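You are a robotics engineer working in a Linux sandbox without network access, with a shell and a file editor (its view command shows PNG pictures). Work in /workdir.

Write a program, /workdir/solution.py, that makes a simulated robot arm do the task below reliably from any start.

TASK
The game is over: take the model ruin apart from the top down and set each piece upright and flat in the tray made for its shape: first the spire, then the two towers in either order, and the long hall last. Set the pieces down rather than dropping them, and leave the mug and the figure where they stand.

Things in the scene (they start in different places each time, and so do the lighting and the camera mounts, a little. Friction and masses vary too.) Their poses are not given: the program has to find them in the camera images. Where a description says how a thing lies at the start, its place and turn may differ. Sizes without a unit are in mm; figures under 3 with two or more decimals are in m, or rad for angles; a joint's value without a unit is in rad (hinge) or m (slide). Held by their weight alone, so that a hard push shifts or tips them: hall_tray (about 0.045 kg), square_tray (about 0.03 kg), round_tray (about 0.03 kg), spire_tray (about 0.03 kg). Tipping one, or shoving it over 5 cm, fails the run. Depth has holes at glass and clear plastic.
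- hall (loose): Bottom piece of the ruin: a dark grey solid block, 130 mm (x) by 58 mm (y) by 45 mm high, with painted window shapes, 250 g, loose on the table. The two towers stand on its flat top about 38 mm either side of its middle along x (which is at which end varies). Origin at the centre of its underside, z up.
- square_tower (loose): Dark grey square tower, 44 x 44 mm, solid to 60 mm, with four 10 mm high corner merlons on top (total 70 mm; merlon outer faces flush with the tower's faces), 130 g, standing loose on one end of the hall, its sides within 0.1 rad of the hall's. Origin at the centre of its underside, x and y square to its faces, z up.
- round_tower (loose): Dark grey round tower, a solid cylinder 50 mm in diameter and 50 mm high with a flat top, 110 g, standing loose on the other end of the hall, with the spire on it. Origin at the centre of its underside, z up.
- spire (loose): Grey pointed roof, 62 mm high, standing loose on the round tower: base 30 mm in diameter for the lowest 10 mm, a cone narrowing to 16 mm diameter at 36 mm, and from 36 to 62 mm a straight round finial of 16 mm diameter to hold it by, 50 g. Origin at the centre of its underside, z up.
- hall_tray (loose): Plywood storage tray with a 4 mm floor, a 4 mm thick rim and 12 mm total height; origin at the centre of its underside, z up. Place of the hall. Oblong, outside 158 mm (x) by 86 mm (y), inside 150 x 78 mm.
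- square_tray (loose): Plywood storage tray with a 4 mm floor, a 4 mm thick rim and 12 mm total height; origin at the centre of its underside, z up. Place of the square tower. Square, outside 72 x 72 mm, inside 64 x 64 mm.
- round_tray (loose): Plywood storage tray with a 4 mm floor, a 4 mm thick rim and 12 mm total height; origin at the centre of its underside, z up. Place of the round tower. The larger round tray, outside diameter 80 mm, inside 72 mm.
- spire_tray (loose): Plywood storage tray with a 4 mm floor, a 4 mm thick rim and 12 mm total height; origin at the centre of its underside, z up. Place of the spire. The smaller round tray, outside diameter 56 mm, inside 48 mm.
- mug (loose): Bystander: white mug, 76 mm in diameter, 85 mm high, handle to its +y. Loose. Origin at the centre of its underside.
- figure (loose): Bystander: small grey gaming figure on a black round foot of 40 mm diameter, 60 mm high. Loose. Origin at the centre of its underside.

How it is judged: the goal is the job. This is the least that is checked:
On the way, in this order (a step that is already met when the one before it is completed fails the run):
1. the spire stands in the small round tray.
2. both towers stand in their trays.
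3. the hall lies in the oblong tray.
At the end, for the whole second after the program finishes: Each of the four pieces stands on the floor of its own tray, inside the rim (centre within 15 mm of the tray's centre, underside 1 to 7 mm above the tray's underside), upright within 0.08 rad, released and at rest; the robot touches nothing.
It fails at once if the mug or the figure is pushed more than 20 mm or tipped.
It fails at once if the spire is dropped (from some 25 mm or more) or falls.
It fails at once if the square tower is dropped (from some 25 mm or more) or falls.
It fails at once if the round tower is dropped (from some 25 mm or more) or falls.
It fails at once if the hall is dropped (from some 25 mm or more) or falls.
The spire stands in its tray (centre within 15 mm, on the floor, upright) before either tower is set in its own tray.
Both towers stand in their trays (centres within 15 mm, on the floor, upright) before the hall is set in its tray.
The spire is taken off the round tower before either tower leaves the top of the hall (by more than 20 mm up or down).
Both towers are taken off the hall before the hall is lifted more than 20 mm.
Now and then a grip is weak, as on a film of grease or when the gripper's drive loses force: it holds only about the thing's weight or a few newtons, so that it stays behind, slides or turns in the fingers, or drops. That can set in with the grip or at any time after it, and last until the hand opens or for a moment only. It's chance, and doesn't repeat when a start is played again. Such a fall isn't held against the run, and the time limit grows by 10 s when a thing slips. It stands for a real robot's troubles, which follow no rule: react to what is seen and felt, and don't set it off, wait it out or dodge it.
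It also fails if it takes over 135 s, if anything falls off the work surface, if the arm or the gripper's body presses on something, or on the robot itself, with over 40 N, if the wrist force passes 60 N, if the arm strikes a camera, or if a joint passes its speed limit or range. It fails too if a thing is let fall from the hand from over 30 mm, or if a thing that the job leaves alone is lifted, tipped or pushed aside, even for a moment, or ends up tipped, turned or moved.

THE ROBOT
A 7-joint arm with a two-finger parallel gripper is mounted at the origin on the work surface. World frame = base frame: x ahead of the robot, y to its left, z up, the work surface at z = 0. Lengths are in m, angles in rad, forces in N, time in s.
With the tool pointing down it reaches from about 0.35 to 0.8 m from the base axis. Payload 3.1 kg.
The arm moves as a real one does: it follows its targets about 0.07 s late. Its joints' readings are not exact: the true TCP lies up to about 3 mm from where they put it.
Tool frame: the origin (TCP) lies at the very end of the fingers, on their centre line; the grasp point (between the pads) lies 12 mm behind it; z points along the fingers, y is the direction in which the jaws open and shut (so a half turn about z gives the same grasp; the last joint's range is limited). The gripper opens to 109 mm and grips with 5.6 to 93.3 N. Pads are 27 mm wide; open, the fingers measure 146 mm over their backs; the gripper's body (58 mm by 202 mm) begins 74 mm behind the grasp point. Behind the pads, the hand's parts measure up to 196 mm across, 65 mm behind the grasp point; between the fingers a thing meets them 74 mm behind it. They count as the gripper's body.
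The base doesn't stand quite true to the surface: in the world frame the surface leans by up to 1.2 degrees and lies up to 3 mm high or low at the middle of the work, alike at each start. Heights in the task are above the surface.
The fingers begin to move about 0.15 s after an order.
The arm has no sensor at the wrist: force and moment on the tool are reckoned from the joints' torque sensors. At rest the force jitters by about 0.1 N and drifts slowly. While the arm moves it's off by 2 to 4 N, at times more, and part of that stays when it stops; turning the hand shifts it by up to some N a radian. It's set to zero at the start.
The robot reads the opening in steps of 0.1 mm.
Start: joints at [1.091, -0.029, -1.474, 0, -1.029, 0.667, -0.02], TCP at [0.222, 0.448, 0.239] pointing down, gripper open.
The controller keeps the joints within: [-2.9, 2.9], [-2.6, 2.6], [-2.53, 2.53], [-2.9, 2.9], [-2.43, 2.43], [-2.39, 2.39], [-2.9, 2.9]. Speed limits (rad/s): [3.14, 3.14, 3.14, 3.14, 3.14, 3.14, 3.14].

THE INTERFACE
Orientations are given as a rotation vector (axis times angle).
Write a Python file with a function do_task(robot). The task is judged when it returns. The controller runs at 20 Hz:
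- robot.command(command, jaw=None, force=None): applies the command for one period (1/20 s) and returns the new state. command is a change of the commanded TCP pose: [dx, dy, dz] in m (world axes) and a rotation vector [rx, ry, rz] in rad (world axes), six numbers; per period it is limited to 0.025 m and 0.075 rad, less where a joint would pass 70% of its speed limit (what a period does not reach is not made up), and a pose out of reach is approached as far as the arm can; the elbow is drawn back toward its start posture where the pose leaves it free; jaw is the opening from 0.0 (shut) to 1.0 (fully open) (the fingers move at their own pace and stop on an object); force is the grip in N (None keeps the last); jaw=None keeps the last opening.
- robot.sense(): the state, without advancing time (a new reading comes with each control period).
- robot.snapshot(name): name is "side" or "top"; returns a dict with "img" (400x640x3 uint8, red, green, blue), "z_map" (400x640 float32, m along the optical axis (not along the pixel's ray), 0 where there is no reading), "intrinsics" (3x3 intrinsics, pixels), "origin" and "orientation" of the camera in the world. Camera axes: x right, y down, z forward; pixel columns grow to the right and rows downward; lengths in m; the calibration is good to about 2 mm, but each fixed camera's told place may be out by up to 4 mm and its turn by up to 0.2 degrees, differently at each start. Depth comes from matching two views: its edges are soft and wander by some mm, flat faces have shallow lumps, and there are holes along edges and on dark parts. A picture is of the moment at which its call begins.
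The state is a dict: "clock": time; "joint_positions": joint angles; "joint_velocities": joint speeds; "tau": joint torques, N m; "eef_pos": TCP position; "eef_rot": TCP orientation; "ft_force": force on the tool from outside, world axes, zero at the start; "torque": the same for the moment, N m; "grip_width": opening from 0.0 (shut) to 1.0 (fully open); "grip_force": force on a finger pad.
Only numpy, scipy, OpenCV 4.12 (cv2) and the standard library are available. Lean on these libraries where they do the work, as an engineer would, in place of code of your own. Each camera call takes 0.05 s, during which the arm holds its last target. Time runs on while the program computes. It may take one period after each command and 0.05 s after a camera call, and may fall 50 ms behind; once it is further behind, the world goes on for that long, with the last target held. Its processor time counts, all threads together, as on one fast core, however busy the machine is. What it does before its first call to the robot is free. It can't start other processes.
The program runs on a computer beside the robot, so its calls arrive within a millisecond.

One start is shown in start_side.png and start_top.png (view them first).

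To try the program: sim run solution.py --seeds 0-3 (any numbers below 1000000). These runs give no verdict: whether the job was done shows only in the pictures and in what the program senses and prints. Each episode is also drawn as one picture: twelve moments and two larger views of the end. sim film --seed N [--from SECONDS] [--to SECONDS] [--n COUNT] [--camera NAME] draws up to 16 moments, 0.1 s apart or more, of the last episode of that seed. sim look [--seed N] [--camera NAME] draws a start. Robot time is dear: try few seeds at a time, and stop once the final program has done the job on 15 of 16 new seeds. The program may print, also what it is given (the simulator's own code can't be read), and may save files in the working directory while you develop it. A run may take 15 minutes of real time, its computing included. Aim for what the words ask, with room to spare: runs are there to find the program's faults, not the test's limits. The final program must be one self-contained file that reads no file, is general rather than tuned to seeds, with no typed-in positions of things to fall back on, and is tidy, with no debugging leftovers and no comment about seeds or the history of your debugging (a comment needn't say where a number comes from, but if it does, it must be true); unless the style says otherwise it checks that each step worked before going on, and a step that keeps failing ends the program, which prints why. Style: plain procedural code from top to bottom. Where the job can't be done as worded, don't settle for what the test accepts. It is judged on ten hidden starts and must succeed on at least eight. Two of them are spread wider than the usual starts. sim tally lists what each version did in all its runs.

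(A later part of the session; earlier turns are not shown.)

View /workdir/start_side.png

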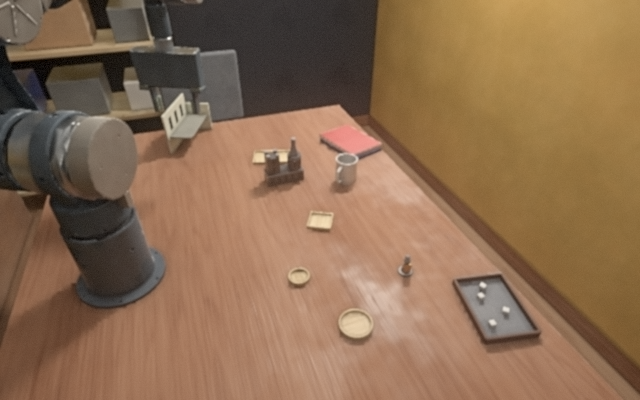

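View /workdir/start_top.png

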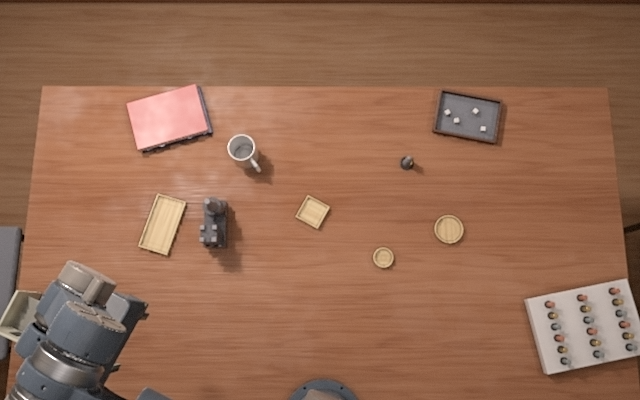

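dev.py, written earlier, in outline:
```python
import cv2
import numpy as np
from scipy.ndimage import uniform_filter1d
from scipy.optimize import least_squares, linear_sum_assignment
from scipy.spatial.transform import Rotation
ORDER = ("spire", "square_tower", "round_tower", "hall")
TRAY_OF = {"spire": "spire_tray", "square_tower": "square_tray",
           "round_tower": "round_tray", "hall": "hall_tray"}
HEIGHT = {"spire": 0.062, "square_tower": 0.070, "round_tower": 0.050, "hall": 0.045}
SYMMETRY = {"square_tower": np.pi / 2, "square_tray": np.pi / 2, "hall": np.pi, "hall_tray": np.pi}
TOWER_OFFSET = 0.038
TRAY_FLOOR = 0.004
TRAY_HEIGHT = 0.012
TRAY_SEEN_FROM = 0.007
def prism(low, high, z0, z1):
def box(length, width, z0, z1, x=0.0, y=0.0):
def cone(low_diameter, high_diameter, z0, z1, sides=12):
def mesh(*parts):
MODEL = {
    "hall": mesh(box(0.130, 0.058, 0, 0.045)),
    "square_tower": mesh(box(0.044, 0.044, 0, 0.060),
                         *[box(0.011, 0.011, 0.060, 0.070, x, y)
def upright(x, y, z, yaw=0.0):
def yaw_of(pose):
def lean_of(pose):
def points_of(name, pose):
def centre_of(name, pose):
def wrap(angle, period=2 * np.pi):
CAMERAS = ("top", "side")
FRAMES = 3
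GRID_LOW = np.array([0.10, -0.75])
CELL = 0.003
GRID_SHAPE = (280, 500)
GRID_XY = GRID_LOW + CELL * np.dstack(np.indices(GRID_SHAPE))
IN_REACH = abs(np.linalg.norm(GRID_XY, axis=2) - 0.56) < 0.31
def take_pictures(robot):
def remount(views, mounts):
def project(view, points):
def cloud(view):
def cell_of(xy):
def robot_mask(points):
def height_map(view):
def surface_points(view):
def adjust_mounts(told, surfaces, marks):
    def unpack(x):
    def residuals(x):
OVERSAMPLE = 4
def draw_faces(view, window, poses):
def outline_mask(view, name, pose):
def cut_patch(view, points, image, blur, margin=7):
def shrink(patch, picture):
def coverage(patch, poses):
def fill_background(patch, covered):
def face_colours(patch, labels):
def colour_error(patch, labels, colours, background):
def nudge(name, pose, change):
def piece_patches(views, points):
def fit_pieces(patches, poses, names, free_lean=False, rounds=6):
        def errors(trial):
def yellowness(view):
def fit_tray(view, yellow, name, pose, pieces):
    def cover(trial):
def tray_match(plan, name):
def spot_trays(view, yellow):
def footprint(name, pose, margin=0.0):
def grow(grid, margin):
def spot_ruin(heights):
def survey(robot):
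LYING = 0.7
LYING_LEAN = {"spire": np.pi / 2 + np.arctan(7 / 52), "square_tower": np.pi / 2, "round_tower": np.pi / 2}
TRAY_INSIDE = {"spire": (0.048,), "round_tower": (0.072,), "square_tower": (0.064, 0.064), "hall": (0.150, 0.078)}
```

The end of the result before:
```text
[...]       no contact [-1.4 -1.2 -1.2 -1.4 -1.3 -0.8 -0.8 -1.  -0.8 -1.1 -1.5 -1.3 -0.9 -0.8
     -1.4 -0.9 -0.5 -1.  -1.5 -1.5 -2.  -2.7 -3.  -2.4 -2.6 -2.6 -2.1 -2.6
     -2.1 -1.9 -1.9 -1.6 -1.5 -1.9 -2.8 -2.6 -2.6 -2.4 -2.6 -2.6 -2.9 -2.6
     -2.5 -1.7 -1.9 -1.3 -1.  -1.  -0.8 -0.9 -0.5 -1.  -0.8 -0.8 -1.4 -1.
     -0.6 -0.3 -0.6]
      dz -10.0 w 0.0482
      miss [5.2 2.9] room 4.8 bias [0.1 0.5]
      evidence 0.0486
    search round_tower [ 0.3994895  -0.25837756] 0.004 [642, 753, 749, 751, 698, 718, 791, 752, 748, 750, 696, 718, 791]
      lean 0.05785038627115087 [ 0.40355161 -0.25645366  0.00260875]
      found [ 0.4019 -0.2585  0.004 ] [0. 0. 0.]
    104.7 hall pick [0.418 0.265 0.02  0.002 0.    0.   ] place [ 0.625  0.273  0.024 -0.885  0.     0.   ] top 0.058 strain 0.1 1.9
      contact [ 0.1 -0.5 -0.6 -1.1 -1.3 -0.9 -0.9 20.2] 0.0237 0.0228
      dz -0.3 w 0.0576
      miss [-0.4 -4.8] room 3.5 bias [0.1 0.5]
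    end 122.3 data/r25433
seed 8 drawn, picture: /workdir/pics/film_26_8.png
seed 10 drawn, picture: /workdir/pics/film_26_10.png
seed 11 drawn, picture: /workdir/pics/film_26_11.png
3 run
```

```bash
cd /workdir; sim film --seed 8 --from 30 --to 43 --n 16; sim film --seed 11 --from 88 --to 102 --n 16; cat > t5.py <<'E'
import pickle,sys,numpy as np
from scipy.spatial.transform import Rotation as R
np.set_printoptions(precision=3,suppress=True,linewidth=200)
log=pickle.load(open(sys.argv[1],'rb'));a,b,k=map(float,sys.argv[2:5])
for x,j in log[::int(k)]:
    if a<x['clock']<b: print('%.2f w%.1f f%.0f'%(x['clock'],x['grip_width']*109,x['grip_force']),x['eef_pos'],(R.from_rotvec(x['eef_rot'])*R.from_euler('y',-np.pi)).as_euler('ZYX'),x['ft_force'].round(1),x['joint_positions'].round(2),abs(x['joint_velocities']).max().round(1))
E
python3 t5.py data/r25431.log 29 45 4;python3 t5.py data/r25433.log 89 102 5
```

```text
picture: /workdir/pics/part_0_8.png
picture: /workdir/pics/part_1_11.png
29.10 w48.0 f0 [ 0.504 -0.098  0.027] [ 0.065 -0.739 -0.013] [-2.2  4.2 -2.3] [-0.84 -0.32 -2.53  0.99 -1.16 -0.49 -1.63] 0.1
29.30 w48.0 f0 [ 0.503 -0.098  0.023] [ 0.062 -0.738 -0.01 ] [-2.3  4.5 -2.8] [-0.85 -0.3  -2.53  1.01 -1.17 -0.5  -1.66] 0.2
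29.50 w48.0 f0 [ 0.503 -0.098  0.019] [ 0.061 -0.737 -0.01 ] [-2.1  3.8 -3.2] [-0.86 -0.28 -2.53  1.04 -1.18 -0.52 -1.7 ] 0.2
29.70 w48.0 f0 [ 0.503 -0.098  0.016] [ 0.062 -0.737 -0.01 ] [-1.4  3.  -2. ] [-0.87 -0.25 -2.53  1.06 -1.19 -0.53 -1.73] 0.2
29.90 w48.0 f0 [ 0.503 -0.098  0.013] [ 0.062 -0.737 -0.01 ] [-1.9  3.  -2. ] [-0.88 -0.23 -2.53  1.09 -1.19 -0.54 -1.77] 0.2
30.10 w48.0 f0 [ 0.503 -0.098  0.01 ] [ 0.062 -0.737 -0.01 ] [-2.   2.7 -1.2] [-0.89 -0.21 -2.53  1.11 -1.2  -0.56 -1.81] 0.2
30.30 w48.0 f9 [ 0.503 -0.098  0.009] [ 0.06  -0.739 -0.008] [-13.6   1.6  16. ] [-0.89 -0.19 -2.53  1.13 -1.21 -0.57 -1.83] 0.0
30.50 w48.0 f4 [ 0.503 -0.098  0.009] [ 0.058 -0.738 -0.008] [-4.7  2.4  6. ] [-0.89 -0.19 -2.53  1.13 -1.22 -0.57 -1.83] 0.0
30.70 w48.0 f1 [ 0.502 -0.098  0.01 ] [ 0.058 -0.737 -0.007] [-0.   2.8 -1.3] [-0.89 -0.19 -2.53  1.12 -1.22 -0.57 -1.82] 0.0
30.90 w48.0 f0 [ 0.502 -0.098  0.01 ] [ 0.059 -0.737 -0.008] [-0.7  2.9 -2.6] [-0.89 -0.2  -2.53  1.12 -1.22 -0.57 -1.82] 0.0
31.10 w48.0 f0 [ 0.503 -0.098  0.01 ] [ 0.061 -0.737 -0.009] [-0.7  3.  -3.3] [-0.89 -0.2  -2.53  1.12 -1.22 -0.57 -1.82] 0.0
31.30 w48.0 f0 [ 0.503 -0.098  0.011] [ 0.062 -0.738 -0.01 ] [-1.4  2.9 -3.5] [-0.89 -0.2  -2.52  1.12 -1.22 -0.57 -1.82] 0.0
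31.50 w48.0 f0 [ 0.503 -0.099  0.011] [ 0.064 -0.739 -0.012] [-1.   2.9 -3.7] [-0.89 -0.2  -2.52  1.12 -1.22 -0.57 -1.82] 0.0
31.70 w48.0 f0 [ 0.504 -0.099  0.011] [ 0.063 -0.739 -0.012] [-1.   3.3 -3.8] [-0.89 -0.2  -2.52  1.12 -1.22 -0.57 -1.82] 0.0
31.90 w48.0 f0 [ 0.504 -0.099  0.012] [ 0.063 -0.74  -0.012] [-1.   2.8 -4.1] [-0.89 -0.2  -2.52  1.12 -1.22 -0.57 -1.82] 0.0
32.10 w43.6 f0 [ 0.504 -0.099  0.012] [ 0.063 -0.74  -0.012] [-0.9  3.  -4.2] [-0.89 -0.2  -2.52  1.12 -1.22 -0.57 -1.82] 0.0
32.30 w31.7 f0 [ 0.504 -0.099  0.012] [ 0.063 -0.74  -0.012] [-0.9  3.  -4.1] [-0.89 -0.2  -2.52  1.12 -1.22 -0.57 -1.82] 0.0
32.50 w19.7 f0 [ 0.504 -0.099  0.012] [ 0.063 -0.74  -0.012] [-1.6  3.1 -3.6] [-0.89 -0.2  -2.52  1.12 -1.22 -0.57 -1.82] 0.0
32.70 w15.2 f25 [ 0.504 -0.099  0.012] [ 0.063 -0.74  -0.011] [-0.9  3.5 -3.7] [-0.89 -0.2  -2.52  1.12 -1.22 -0.57 -1.82] 0.0
32.90 w15.4 f24 [ 0.504 -0.099  0.012] [ 0.063 -0.74  -0.012] [-1.4  2.  -4. ] [-0.89 -0.2  -2.52  1.12 -1.22 -0.57 -1.82] 0.0
33.10 w15.4 f24 [ 0.504 -0.099  0.012] [ 0.06 -0.74 -0.01] [-1.2  2.7 -4.9] [-0.89 -0.2  -2.52  1.12 -1.22 -0.57 -1.82] 0.1
33.30 w15.4 f24 [ 0.504 -0.098  0.02 ] [ 0.06  -0.739 -0.009] [-1.3  3.1 -6.1] [-0.89 -0.21 -2.51  1.08 -1.26 -0.6  -1.77] 0.4
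33.50 w15.4 f24 [ 0.504 -0.098  0.039] [ 0.063 -0.74  -0.011] [-1.2  4.2 -6.6] [-0.88 -0.24 -2.47  1.02 -1.34 -0.66 -1.68] 0.5
33.70 w15.4 f24 [ 0.505 -0.098  0.055] [ 0.065 -0.741 -0.013] [-2.   3.  -5.3] [-0.86 -0.26 -2.43  0.96 -1.4  -0.7  -1.6 ] 0.3
33.90 w15.4 f24 [ 0.504 -0.098  0.059] [ 0.064 -0.74  -0.012] [-0.3  2.8 -4.2] [-0.86 -0.27 -2.42  0.95 -1.42 -0.71 -1.58] 0.0
34.10 w15.4 f24 [ 0.503 -0.098  0.058] [ 0.056 -0.733 -0.008] [ 0.2  2.4 -4.2] [-0.85 -0.26 -2.42  0.93 -1.43 -0.72 -1.55] 0.5
34.30 w15.4 f24 [ 0.498 -0.09   0.059] [ 0.046 -0.668 -0.002] [-1.3  4.6 -3.6] [-0.73 -0.21 -2.3   0.75 -1.52 -0.83 -1.28] 2.1
34.50 w15.4 f24 [ 0.493 -0.074  0.062] [ 0.051 -0.568  0.001] [-0.2  5.  -2.6] [-0.51 -0.12 -2.12  0.46 -1.63 -0.92 -0.85] 2.2
34.70 w15.4 f24 [ 0.486 -0.055  0.066] [ 0.053 -0.437 -0.001] [-0.6  3.1 -4.5] [-0.3  -0.06 -1.95  0.2  -1.68 -0.84 -0.45] 1.5
34.90 w15.4 f24 [ 0.478 -0.036  0.071] [ 0.047 -0.297  0.001] [-0.8  2.7 -2.6] [-0.17  0.01 -1.82  0.07 -1.66 -0.64 -0.24] 1.0
35.10 w15.4 f24 [ 0.47  -0.019  0.074] [ 0.039 -0.157  0.001] [ 0.   4.6 -0.9] [-0.08  0.1  -1.68  0.02 -1.64 -0.44 -0.13] 1.0
35.30 w15.4 f24 [ 0.462 -0.001  0.076] [ 0.033 -0.017  0.001] [ 0.3  2.6 -1. ] [-0.03  0.21 -1.54  0.   -1.61 -0.23 -0.06] 1.0
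35.50 w15.4 f24 [0.455 0.017 0.078] [0.028 0.122 0.001] [-0.2  4.  -0.2] [ 0.02  0.33 -1.39 -0.   -1.57 -0.03 -0.01] 1.0
35.70 w15.4 f24 [0.447 0.034 0.079] [ 0.022  0.261 -0.001] [-0.8  2.9 -1.6] [ 0.05  0.46 -1.25  0.01 -1.53  0.17  0.02] 1.0
35.90 w15.4 f24 [0.44  0.052 0.079] [ 0.017  0.401 -0.001] [0.8 4.1 0.7] [ 0.07  0.6  -1.1   0.02 -1.47  0.37  0.06] 1.0
36.10 w15.4 f24 [0.432 0.07  0.078] [ 0.011  0.54  -0.002] [-0.1  5.5  1. ] [ 0.09  0.73 -0.97  0.04 -1.41  0.57  0.09] 1.0
36.30 w15.4 f24 [0.425 0.088 0.077] [ 0.005  0.679 -0.003] [ 1.6  2.4 -0.5] [ 0.11  0.87 -0.84  0.07 -1.34  0.77  0.12] 1.0
36.50 w15.4 f24 [0.417 0.106 0.075] [-0.001  0.817 -0.004] [1.5 3.2 0.3] [ 0.12  1.   -0.71  0.11 -1.26  0.97  0.15] 1.0
36.70 w15.4 f24 [0.41  0.119 0.071] [-0.006  0.918 -0.005] [3.  3.3 1.5] [ 0.13  1.1  -0.64  0.14 -1.19  1.12  0.18] 0.5
36.90 w15.4 f24 [0.41  0.121 0.074] [-0.008  0.935 -0.006] [0.7 3.6 2.2] [ 0.13  1.1  -0.65  0.14 -1.14  1.17  0.18] 0.2
37.10 w15.4 f24 [0.414 0.121 0.079] [-0.006  0.925 -0.003] [0.3 4.1 1. ] [ 0.13  1.07 -0.67  0.14 -1.11  1.2   0.18] 0.1
37.30 w15.4 f24 [0.413 0.121 0.078] [-0.007  0.926 -0.005] [1.1 3.4 0.4] [ 0.13  1.06 -0.69  0.14 -1.08  1.22  0.18] 0.1
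37.50 w15.4 f24 [0.414 0.121 0.078] [-0.007  0.926 -0.005] [1.  3.1 0.5] [ 0.13  1.05 -0.71  0.14 -1.06  1.23  0.18] 0.1
37.70 w15.4 f24 [0.414 0.121 0.078] [-0.007  0.926 -0.005] [0.8 3.  0.3] [ 0.13  1.05 -0.73  0.14 -1.04  1.25  0.18] 0.1
37.90 w15.4 f24 [0.414 0.121 0.079] [-0.008  0.931 -0.008] [ 0.4  2.9 -0.1] [ 0.13  1.04 -0.73  0.14 -1.01  1.27  0.18] 0.2
38.10 w15.4 f24 [0.412 0.123 0.08 ] [-0.011  0.956 -0.013] [2.  3.7 0.3] [ 0.14  1.06 -0.72  0.14 -0.99  1.31  0.18] 0.2
38.30 w15.4 f24 [0.412 0.124 0.079] [-0.012  0.965 -0.015] [1.6 4.1 1.3] [ 0.14  1.07 -0.72  0.15 -0.97  1.34  0.18] 0.1
38.50 w15.4 f24 [0.412 0.124 0.08 ] [-0.013  0.965 -0.016] [1.5 4.1 0.9] [ 0.14  1.06 -0.73  0.15 -0.96  1.35  0.18] 0.1
38.70 w15.4 f24 [0.412 0.125 0.08 ] [-0.013  0.965 -0.015] [1.7 4.  0.5] [ 0.14  1.06 -0.74  0.15 -0.94  1.36  0.18] 0.1
38.90 w15.4 f24 [0.412 0.125 0.078] [-0.011  0.965 -0.013] [1.  4.1 1.9] [ 0.14  1.05 -0.75  0.15 -0.93  1.36  0.18] 0.1
39.10 w15.4 f24 [0.412 0.125 0.075] [-0.011  0.964 -0.014] [1.6 4.9 3.3] [ 0.14  1.05 -0.76  0.15 -0.91  1.37  0.18] 0.1
39.30 w15.4 f24 [0.412 0.125 0.072] [-0.012  0.964 -0.014] [1.1 5.3 2.2] [ 0.14  1.05 -0.77  0.14 -0.9   1.37  0.18] 0.1
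39.50 w15.4 f24 [0.412 0.124 0.068] [-0.012  0.965 -0.015] [0.9 5.2 2.3] [ 0.14  1.06 -0.77  0.14 -0.89  1.38  0.18] 0.1
39.70 w15.4 f24 [0.412 0.124 0.065] [-0.012  0.965 -0.015] [-0.2  4.4  1.7] [ 0.14  1.06 -0.78  0.14 -0.88  1.38  0.18] 0.1
39.90 w15.4 f24 [0.412 0.124 0.062] [-0.012  0.965 -0.015] [0.1 4.7 1.5] [ 0.14  1.06 -0.78  0.14 -0.87  1.39  0.18] 0.0
40.10 w15.4 f24 [0.412 0.124 0.059] [-0.012  0.965 -0.015] [1.3 3.7 1.6] [ 0.14  1.06 -0.78  0.14 -0.86  1.39  0.18] 0.0
40.30 w15.4 f24 [0.412 0.124 0.056] [-0.012  0.965 -0.015] [2.1 3.6 1.7] [ 0.14  1.07 -0.79  0.14 -0.85  1.39  0.18] 0.0
40.50 w15.4 f24 [0.412 0.124 0.052] [-0.012  0.965 -0.015] [1.4 4.3 1.6] [ 0.14  1.07 -0.79  0.14 -0.85  1.39  0.17] 0.0
40.70 w15.4 f24 [0.412 0.124 0.049] [-0.012  0.965 -0.015] [1.2 4.6 1.7] [ 0.14  1.07 -0.79  0.14 -0.84  1.39  0.17] 0.0
40.90 w15.4 f24 [0.411 0.124 0.046] [-0.012  0.967 -0.015] [2.4 4.7 4.9] [ 0.14  1.08 -0.79  0.14 -0.83  1.4   0.17] 0.0
41.10 w15.3 f24 [0.411 0.124 0.046] [-0.013  0.969 -0.016] [2.2 4.1 5.2] [ 0.14  1.08 -0.79  0.14 -0.83  1.4   0.17] 0.0
41.30 w15.3 f24 [0.411 0.124 0.046] [-0.013  0.967 -0.016] [1.5 4.1 5. ] [ 0.14  1.08 -0.8   0.14 -0.83  1.4   0.17] 0.0
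41.50 w44.2 f0 [0.412 0.124 0.045] [-0.012  0.964 -0.015] [1.1 4.3 0.8] [ 0.14  1.08 -0.8   0.14 -0.82  1.4   0.17] 0.0
41.70 w47.9 f0 [0.412 0.124 0.046] [-0.012  0.965 -0.015] [0.6 4.8 0.3] [ 0.14  1.07 -0.8   0.14 -0.82  1.4   0.17] 0.0
41.90 w48.0 f0 [0.411 0.124 0.049] [-0.013  0.966 -0.016] [ 0.5  4.9 -3. ] [ 0.14  1.07 -0.8   0.14 -0.82  1.41  0.17] 0.1
42.10 w48.0 f0 [0.411 0.125 0.079] [-0.012  0.967 -0.016] [0.7 3.7 0.7] [ 0.14  1.02 -0.81  0.14 -0.85  1.42  0.18] 0.3
42.30 w48.0 f0 [0.413 0.125 0.127] [-0.01   0.963 -0.015] [ 1.3  3.7 -0.8] [ 0.14  0.96 -0.8   0.15 -0.88  1.46  0.19] 0.3
42.50 w48.0 f0 [0.413 0.125 0.173] [-0.011  0.964 -0.015] [2.9 2.8 0.4] [ 0.14  0.91 -0.78  0.16 -0.91  1.5   0.21] 0.2
42.70 w48.0 f0 [0.414 0.126 0.206] [-0.011  0.961 -0.014] [3.5 5.6 2.5] [ 0.14  0.87 -0.76  0.17 -0.92  1.54  0.22] 0.1
42.90 w48.0 f0 [0.413 0.125 0.211] [-0.012  0.967 -0.015] [2.4 6.1 0.7] [ 0.14  0.87 -0.76  0.17 -0.93  1.55  0.22] 0.0
43.10 w48.0 f0 [0.409 0.128 0.209] [ 0.001  0.956 -0.015] [5.  1.8 0.6] [ 0.15  0.85 -0.78  0.17 -0.93  1.53  0.21] 0.4
43.30 w48.0 f0 [0.381 0.158 0.213] [ 0.124  0.875 -0.012] [ 3.5  2.9 -0.4] [ 0.25  0.72 -0.91  0.13 -0.98  1.41  0.18] 1.0
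43.50 w48.0 f0 [0.342 0.214 0.223] [ 0.332  0.735 -0.004] [1.9 3.3 2.5] [ 0.44  0.53 -1.05  0.09 -1.02  1.27  0.14] 1.0
43.70 w48.0 f0 [0.298 0.271 0.228] [ 0.536  0.602 -0.   ] [2.3 3.1 1.1] [ 0.64  0.39 -1.16  0.07 -1.04  1.15  0.13] 1.0
43.90 w48.0 f0 [0.246 0.319 0.235] [0.738 0.465 0.003] [1.1 3.7 0.6] [ 0.83  0.23 -1.28  0.05 -1.07  1.03  0.11] 1.0
44.10 w48.0 f0 [0.191 0.358 0.242] [0.939 0.329 0.006] [-0.4  1.1  0.9] [ 1.02  0.08 -1.39  0.03 -1.09  0.92  0.09] 0.9
44.30 w48.0 f0 [0.144 0.407 0.248] [1.139 0.193 0.008] [ 1.9  2.4 -1.2] [ 1.19 -0.01 -1.44  0.02 -1.08  0.82  0.05] 0.8
44.50 w48.0 f0 [0.1   0.452 0.253] [1.32  0.068 0.011] [-0.6  0.2 -0.4] [ 1.32 -0.07 -1.48  0.01 -1.05  0.74  0.  ] 0.5
44.70 w48.0 f0 [0.083 0.472 0.255] [1.397 0.013 0.01 ] [ 2.6 -0.1  1.7] [ 1.37 -0.08 -1.49  0.01 -1.04  0.71 -0.03] 0.1
89.08 w82.0 f0 [0.519 0.082 0.085] [-0.166  0.558 -0.01 ] [-0.2 -2.5  1.6] [ 0.05  0.8  -0.92  0.11 -0.79  1.17  0.22] 0.0
89.33 w82.0 f0 [0.519 0.082 0.081] [-0.166  0.557 -0.01 ] [ 0.2 -2.6  3.3] [ 0.05  0.8  -0.92  0.11 -0.8   1.17  0.22] 0.0
89.58 w82.0 f0 [0.518 0.082 0.069] [-0.166  0.559 -0.01 ] [0.3 0.2 3.7] [ 0.05  0.82 -0.93  0.11 -0.79  1.16  0.22] 0.1
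89.83 w82.0 f0 [0.518 0.082 0.057] [-0.166  0.558 -0.01 ] [-1.3 -0.6  2.9] [ 0.05  0.83 -0.93  0.11 -0.78  1.14  0.22] 0.1
90.08 w82.0 f0 [0.518 0.081 0.045] [-0.166  0.558 -0.01 ] [-0.   1.   1.7] [ 0.05  0.84 -0.94  0.11 -0.78  1.13  0.22] 0.1
90.33 w82.0 f0 [0.518 0.081 0.034] [-0.166  0.559 -0.011] [ 0.2 -1.6  0.8] [ 0.05  0.86 -0.94  0.11 -0.77  1.12  0.21] 0.0
90.58 w82.0 f0 [0.518 0.082 0.03 ] [-0.166  0.558 -0.01 ] [-0.7 -1.5  1.2] [ 0.05  0.86 -0.94  0.11 -0.77  1.12  0.21] 0.0
90.83 w82.0 f0 [0.518 0.082 0.03 ] [-0.166  0.558 -0.01 ] [-0.9 -1.2  1.4] [ 0.05  0.86 -0.94  0.11 -0.77  1.11  0.21] 0.0
91.08 w80.1 f0 [0.518 0.082 0.03 ] [-0.166  0.558 -0.01 ] [-0.9 -0.9  1.3] [ 0.05  0.86 -0.94  0.11 -0.77  1.11  0.21] 0.0
91.33 w65.7 f0 [0.518 0.082 0.03 ] [-0.166  0.558 -0.01 ] [-0.9 -0.9  1.1] [ 0.05  0.87 -0.94  0.11 -0.77  1.11  0.21] 0.0
91.58 w50.7 f0 [0.518 0.082 0.03 ] [-0.166  0.558 -0.01 ] [-0.9 -0.9  1.4] [ 0.05  0.87 -0.94  0.11 -0.77  1.11  0.21] 0.0
91.83 w48.2 f35 [0.518 0.082 0.03 ] [-0.166  0.558 -0.01 ] [-0.6 -0.5  1.5] [ 0.05  0.87 -0.94  0.11 -0.78  1.11  0.21] 0.0
92.08 w48.2 f35 [0.518 0.082 0.03 ] [-0.166  0.558 -0.01 ] [-0.6 -0.5  1. ] [ 0.05  0.87 -0.94  0.11 -0.78  1.11  0.21] 0.0
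92.33 w48.2 f35 [0.517 0.081 0.037] [-0.166  0.561 -0.012] [-1.2 -1.3 -1.1] [ 0.05  0.86 -0.93  0.11 -0.78  1.12  0.21] 0.1
92.58 w48.2 f35 [0.519 0.082 0.063] [-0.165  0.556 -0.011] [ 0.2 -0.4  1.5] [ 0.05  0.83 -0.92  0.11 -0.8   1.14  0.22] 0.1
92.83 w48.2 f35 [0.519 0.082 0.083] [-0.165  0.556 -0.01 ] [-0.5  1.2  1.5] [ 0.05  0.81 -0.91  0.11 -0.81  1.16  0.22] 0.1
93.08 w48.2 f35 [0.518 0.082 0.087] [-0.166  0.559 -0.011] [-1.2  1.4 -0.8] [ 0.05  0.8  -0.91  0.11 -0.82  1.16  0.22] 0.0
93.33 w48.2 f35 [0.515 0.077 0.088] [-0.155  0.536 -0.009] [ 1.   2.1 -1.4] [ 0.04  0.76 -0.95  0.1  -0.83  1.13  0.21] 0.5
93.58 w48.2 f35 [0.506 0.047 0.111] [-0.105  0.397 -0.008] [-1.   2.1 -0.3] [ 0.03  0.54 -1.16  0.05 -0.88  0.96  0.14] 1.2
93.83 w48.2 f35 [0.494 0.009 0.137] [-0.042  0.216 -0.006] [-1.   1.9  1.3] [-0.    0.26 -1.4   0.   -0.94  0.76  0.04] 1.1
94.08 w48.2 f35 [ 0.479 -0.029  0.14 ] [ 0.022  0.044 -0.006] [-1.1  2.5  0.7] [-0.07  0.01 -1.65 -0.01 -0.97  0.56 -0.09] 1.0
94.33 w48.2 f35 [ 0.465 -0.067  0.141] [ 0.086 -0.13  -0.008] [-2.1  2.2 -1.3] [-0.19 -0.24 -1.88  0.03 -1.    0.38 -0.28] 1.0
94.58 w48.2 f35 [ 0.453 -0.105  0.131] [ 0.154 -0.307 -0.011] [-2.3  0.9  3.8] [-0.41 -0.46 -2.09  0.16 -1.02  0.22 -0.6 ] 1.6
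94.83 w48.2 f35 [ 0.438 -0.143  0.102] [ 0.218 -0.476 -0.012] [-2.1  0.6 -1.7] [-0.75 -0.57 -2.29  0.42 -1.02  0.14 -1.09] 2.2
95.08 w48.2 f35 [ 0.425 -0.184  0.086] [ 0.281 -0.644 -0.021] [ 1.  -0.6 -2.5] [-1.11 -0.52 -2.4   0.68 -0.97  0.22 -1.63] 2.0
95.33 w48.2 f35 [ 0.41  -0.224  0.081] [ 0.344 -0.813 -0.024] [-1.9  0.5 -1.5] [-1.38 -0.27 -2.35  0.84 -0.9   0.4  -2.05] 1.4
95.58 w48.2 f35 [ 0.398 -0.258  0.074] [ 0.385 -0.958 -0.015] [-2.6 -3.2 -3.2] [-1.51  0.03 -2.21  0.91 -0.85  0.56 -2.29] 0.8
95.83 w48.2 f35 [ 0.396 -0.264  0.074] [ 0.405 -0.998 -0.018] [-2.7 -1.8 -2.9] [-1.54  0.11 -2.16  0.92 -0.85  0.59 -2.34] 0.1
96.08 w48.2 f35 [ 0.397 -0.261  0.074] [ 0.404 -1.002 -0.012] [-2.1 -2.2 -2.5] [-1.54  0.12 -2.16  0.92 -0.87  0.57 -2.35] 0.1
96.33 w48.2 f35 [ 0.397 -0.26   0.071] [ 0.396 -1.005 -0.005] [-2.2 -1.6 -0.8] [-1.54  0.14 -2.15  0.92 -0.88  0.56 -2.35] 0.1
96.58 w48.2 f35 [ 0.398 -0.261  0.071] [ 0.396 -1.005 -0.006] [-2.  -1.5 -1.5] [-1.54  0.14 -2.15  0.92 -0.9   0.55 -2.35] 0.1
96.83 w48.2 f35 [ 0.397 -0.261  0.071] [ 0.396 -1.005 -0.005] [-1.9 -1.7 -1.3] [-1.54  0.15 -2.14  0.92 -0.91  0.54 -2.36] 0.0
97.08 w48.2 f35 [ 0.397 -0.26   0.067] [ 0.395 -1.005 -0.004] [-1.  -3.1 -1.1] [-1.55  0.16 -2.14  0.92 -0.91  0.52 -2.36] 0.1
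97.33 w48.2 f35 [ 0.397 -0.26   0.063] [ 0.396 -1.004 -0.004] [-2.2 -2.8 -1.4] [-1.55  0.18 -2.13  0.92 -0.92  0.51 -2.37] 0.1
97.58 w48.2 f35 [ 0.397 -0.26   0.059] [ 0.396 -1.004 -0.004] [-3.  -3.4 -1.5] [-1.55  0.19 -2.13  0.92 -0.92  0.51 -2.38] 0.1
97.83 w48.2 f35 [ 0.397 -0.261  0.055] [ 0.396 -1.005 -0.005] [-3.4 -3.1 -2.6] [-1.55  0.21 -2.12  0.92 -0.92  0.5  -2.39] 0.1
98.08 w48.2 f35 [ 0.397 -0.261  0.051] [ 0.396 -1.005 -0.005] [-4.3 -2.1 -1.9] [-1.55  0.22 -2.12  0.92 -0.92  0.49 -2.4 ] 0.1
98.33 w48.2 f35 [ 0.397 -0.261  0.047] [ 0.396 -1.005 -0.005] [-3.4 -2.2 -2.8] [-1.55  0.23 -2.11  0.92 -0.93  0.48 -2.41] 0.1
98.58 w48.2 f35 [ 0.397 -0.261  0.043] [ 0.396 -1.005 -0.005] [-3.6 -1.7 -2.6] [-1.55  0.25 -2.11  0.92 -0.93  0.48 -2.41] 0.1
98.83 w48.2 f35 [ 0.397 -0.261  0.039] [ 0.396 -1.005 -0.005] [-3.5 -0.9 -1.9] [-1.55  0.26 -2.11  0.93 -0.93  0.47 -2.42] 0.1
99.08 w48.2 f35 [ 0.397 -0.261  0.035] [ 0.396 -1.005 -0.004] [-3.7 -1.9 -0.9] [-1.55  0.28 -2.1   0.93 -0.93  0.47 -2.43] 0.1
99.33 w48.2 f35 [ 0.397 -0.26   0.031] [ 0.396 -1.006 -0.004] [-3.1 -3.  -1.4] [-1.55  0.29 -2.1   0.93 -0.93  0.46 -2.44] 0.1
99.58 w48.2 f35 [ 0.397 -0.261  0.028] [ 0.396 -1.007 -0.005] [-3.5 -2.9  1.9] [-1.55  0.3  -2.09  0.93 -0.92  0.46 -2.45] 0.0
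99.83 w48.2 f35 [ 0.397 -0.261  0.028] [ 0.396 -1.007 -0.005] [-3.6 -1.   3.9] [-1.55  0.3  -2.09  0.93 -0.93  0.46 -2.45] 0.0
100.08 w80.5 f0 [ 0.397 -0.261  0.027] [ 0.395 -1.004 -0.005] [-3.2 -1.5 -1.7] [-1.55  0.31 -2.09  0.93 -0.93  0.45 -2.45] 0.0
100.33 w82.0 f0 [ 0.397 -0.261  0.027] [ 0.394 -1.005 -0.004] [-3.7 -2.5 -2.6] [-1.55  0.31 -2.09  0.93 -0.94  0.45 -2.45] 0.0
100.58 w82.0 f0 [ 0.397 -0.26   0.05 ] [ 0.389 -1.006  0.003] [-1.7 -0.9 -4.4] [-1.55  0.24 -2.1   0.92 -0.97  0.45 -2.4 ] 0.5
100.83 w82.0 f0 [ 0.398 -0.261  0.108] [ 0.398 -1.004 -0.008] [-0.6 -1.4 -1.7] [-1.56  0.09 -2.11  0.9  -1.06  0.45 -2.29] 0.6
101.08 w82.0 f0 [ 0.398 -0.258  0.167] [ 0.396 -1.004 -0.005] [-2.5  0.2 -2.6] [-1.57 -0.05 -2.1   0.9  -1.14  0.47 -2.18] 0.5
101.33 w82.0 f0 [ 0.398 -0.259  0.212] [ 0.403 -1.002 -0.011] [-2.  -1.8 -3.8] [-1.58 -0.14 -2.07  0.9  -1.2   0.49 -2.1 ] 0.2
101.58 w82.0 f0 [ 0.398 -0.258  0.218] [ 0.393 -1.004 -0.002] [-1.7 -1.9 -4.1] [-1.58 -0.14 -2.06  0.9  -1.2   0.49 -2.08] 0.0
101.83 w82.0 f0 [ 0.387 -0.233  0.219] [ 0.419 -0.971  0.007] [-2.  -6.9 -1.2] [-1.57 -0.22 -2.09  0.86 -1.24  0.49 -2.07] 0.7
```

View /workdir/pics/part_0_8.png

View /workdir/pics/part_1_11.png

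```bash
cd /workdir; cat > t6.py <<'E'
import pickle,sys,numpy as np,cv2
import dev as S, t1
from scipy.spatial.transform import Rotation as R
t1.S=S
class Rb:
    def __init__(s,pid,k): s.i=-1;s.sh=pickle.load(open('data/r%d_%d.pkl'%(pid,k),'rb'))
    def snapshot(s,c): s.i+=1; return s.sh[s.i][1]
if __name__=='__main__':
  rows=[]
  for pid,k,n,p,e in [(25432,4,'round_tower',[.559,.1938,.0252],[3.1,1.57]),(25433,4,'round_tower',[.4944,.0857,.0252],[-.16,1.57]),(25431,1,'spire',[.544,-.0965,.0165],[-3.09,1.7]),(25431,2,'spire',[.3919,.1065,.0205],[.63,1.7])]:
    sc=S.survey(Rb(pid,0));v=S.remount(S.take_pictures(Rb(pid,k)),sc['mounts']);P=(np.array(p),R.from_euler('ZY',e))
    rows.append(np.hstack([t1.overlay(v[c],pp,S.centre_of(n,P)[None],size=(50,44)) for c in v for pp in ({},{n:P})]))
  cv2.imwrite('d.png',cv2.resize(np.vstack(rows),None,fx=2,fy=2))
E
python3 t6.py
```

View /workdir/d.png

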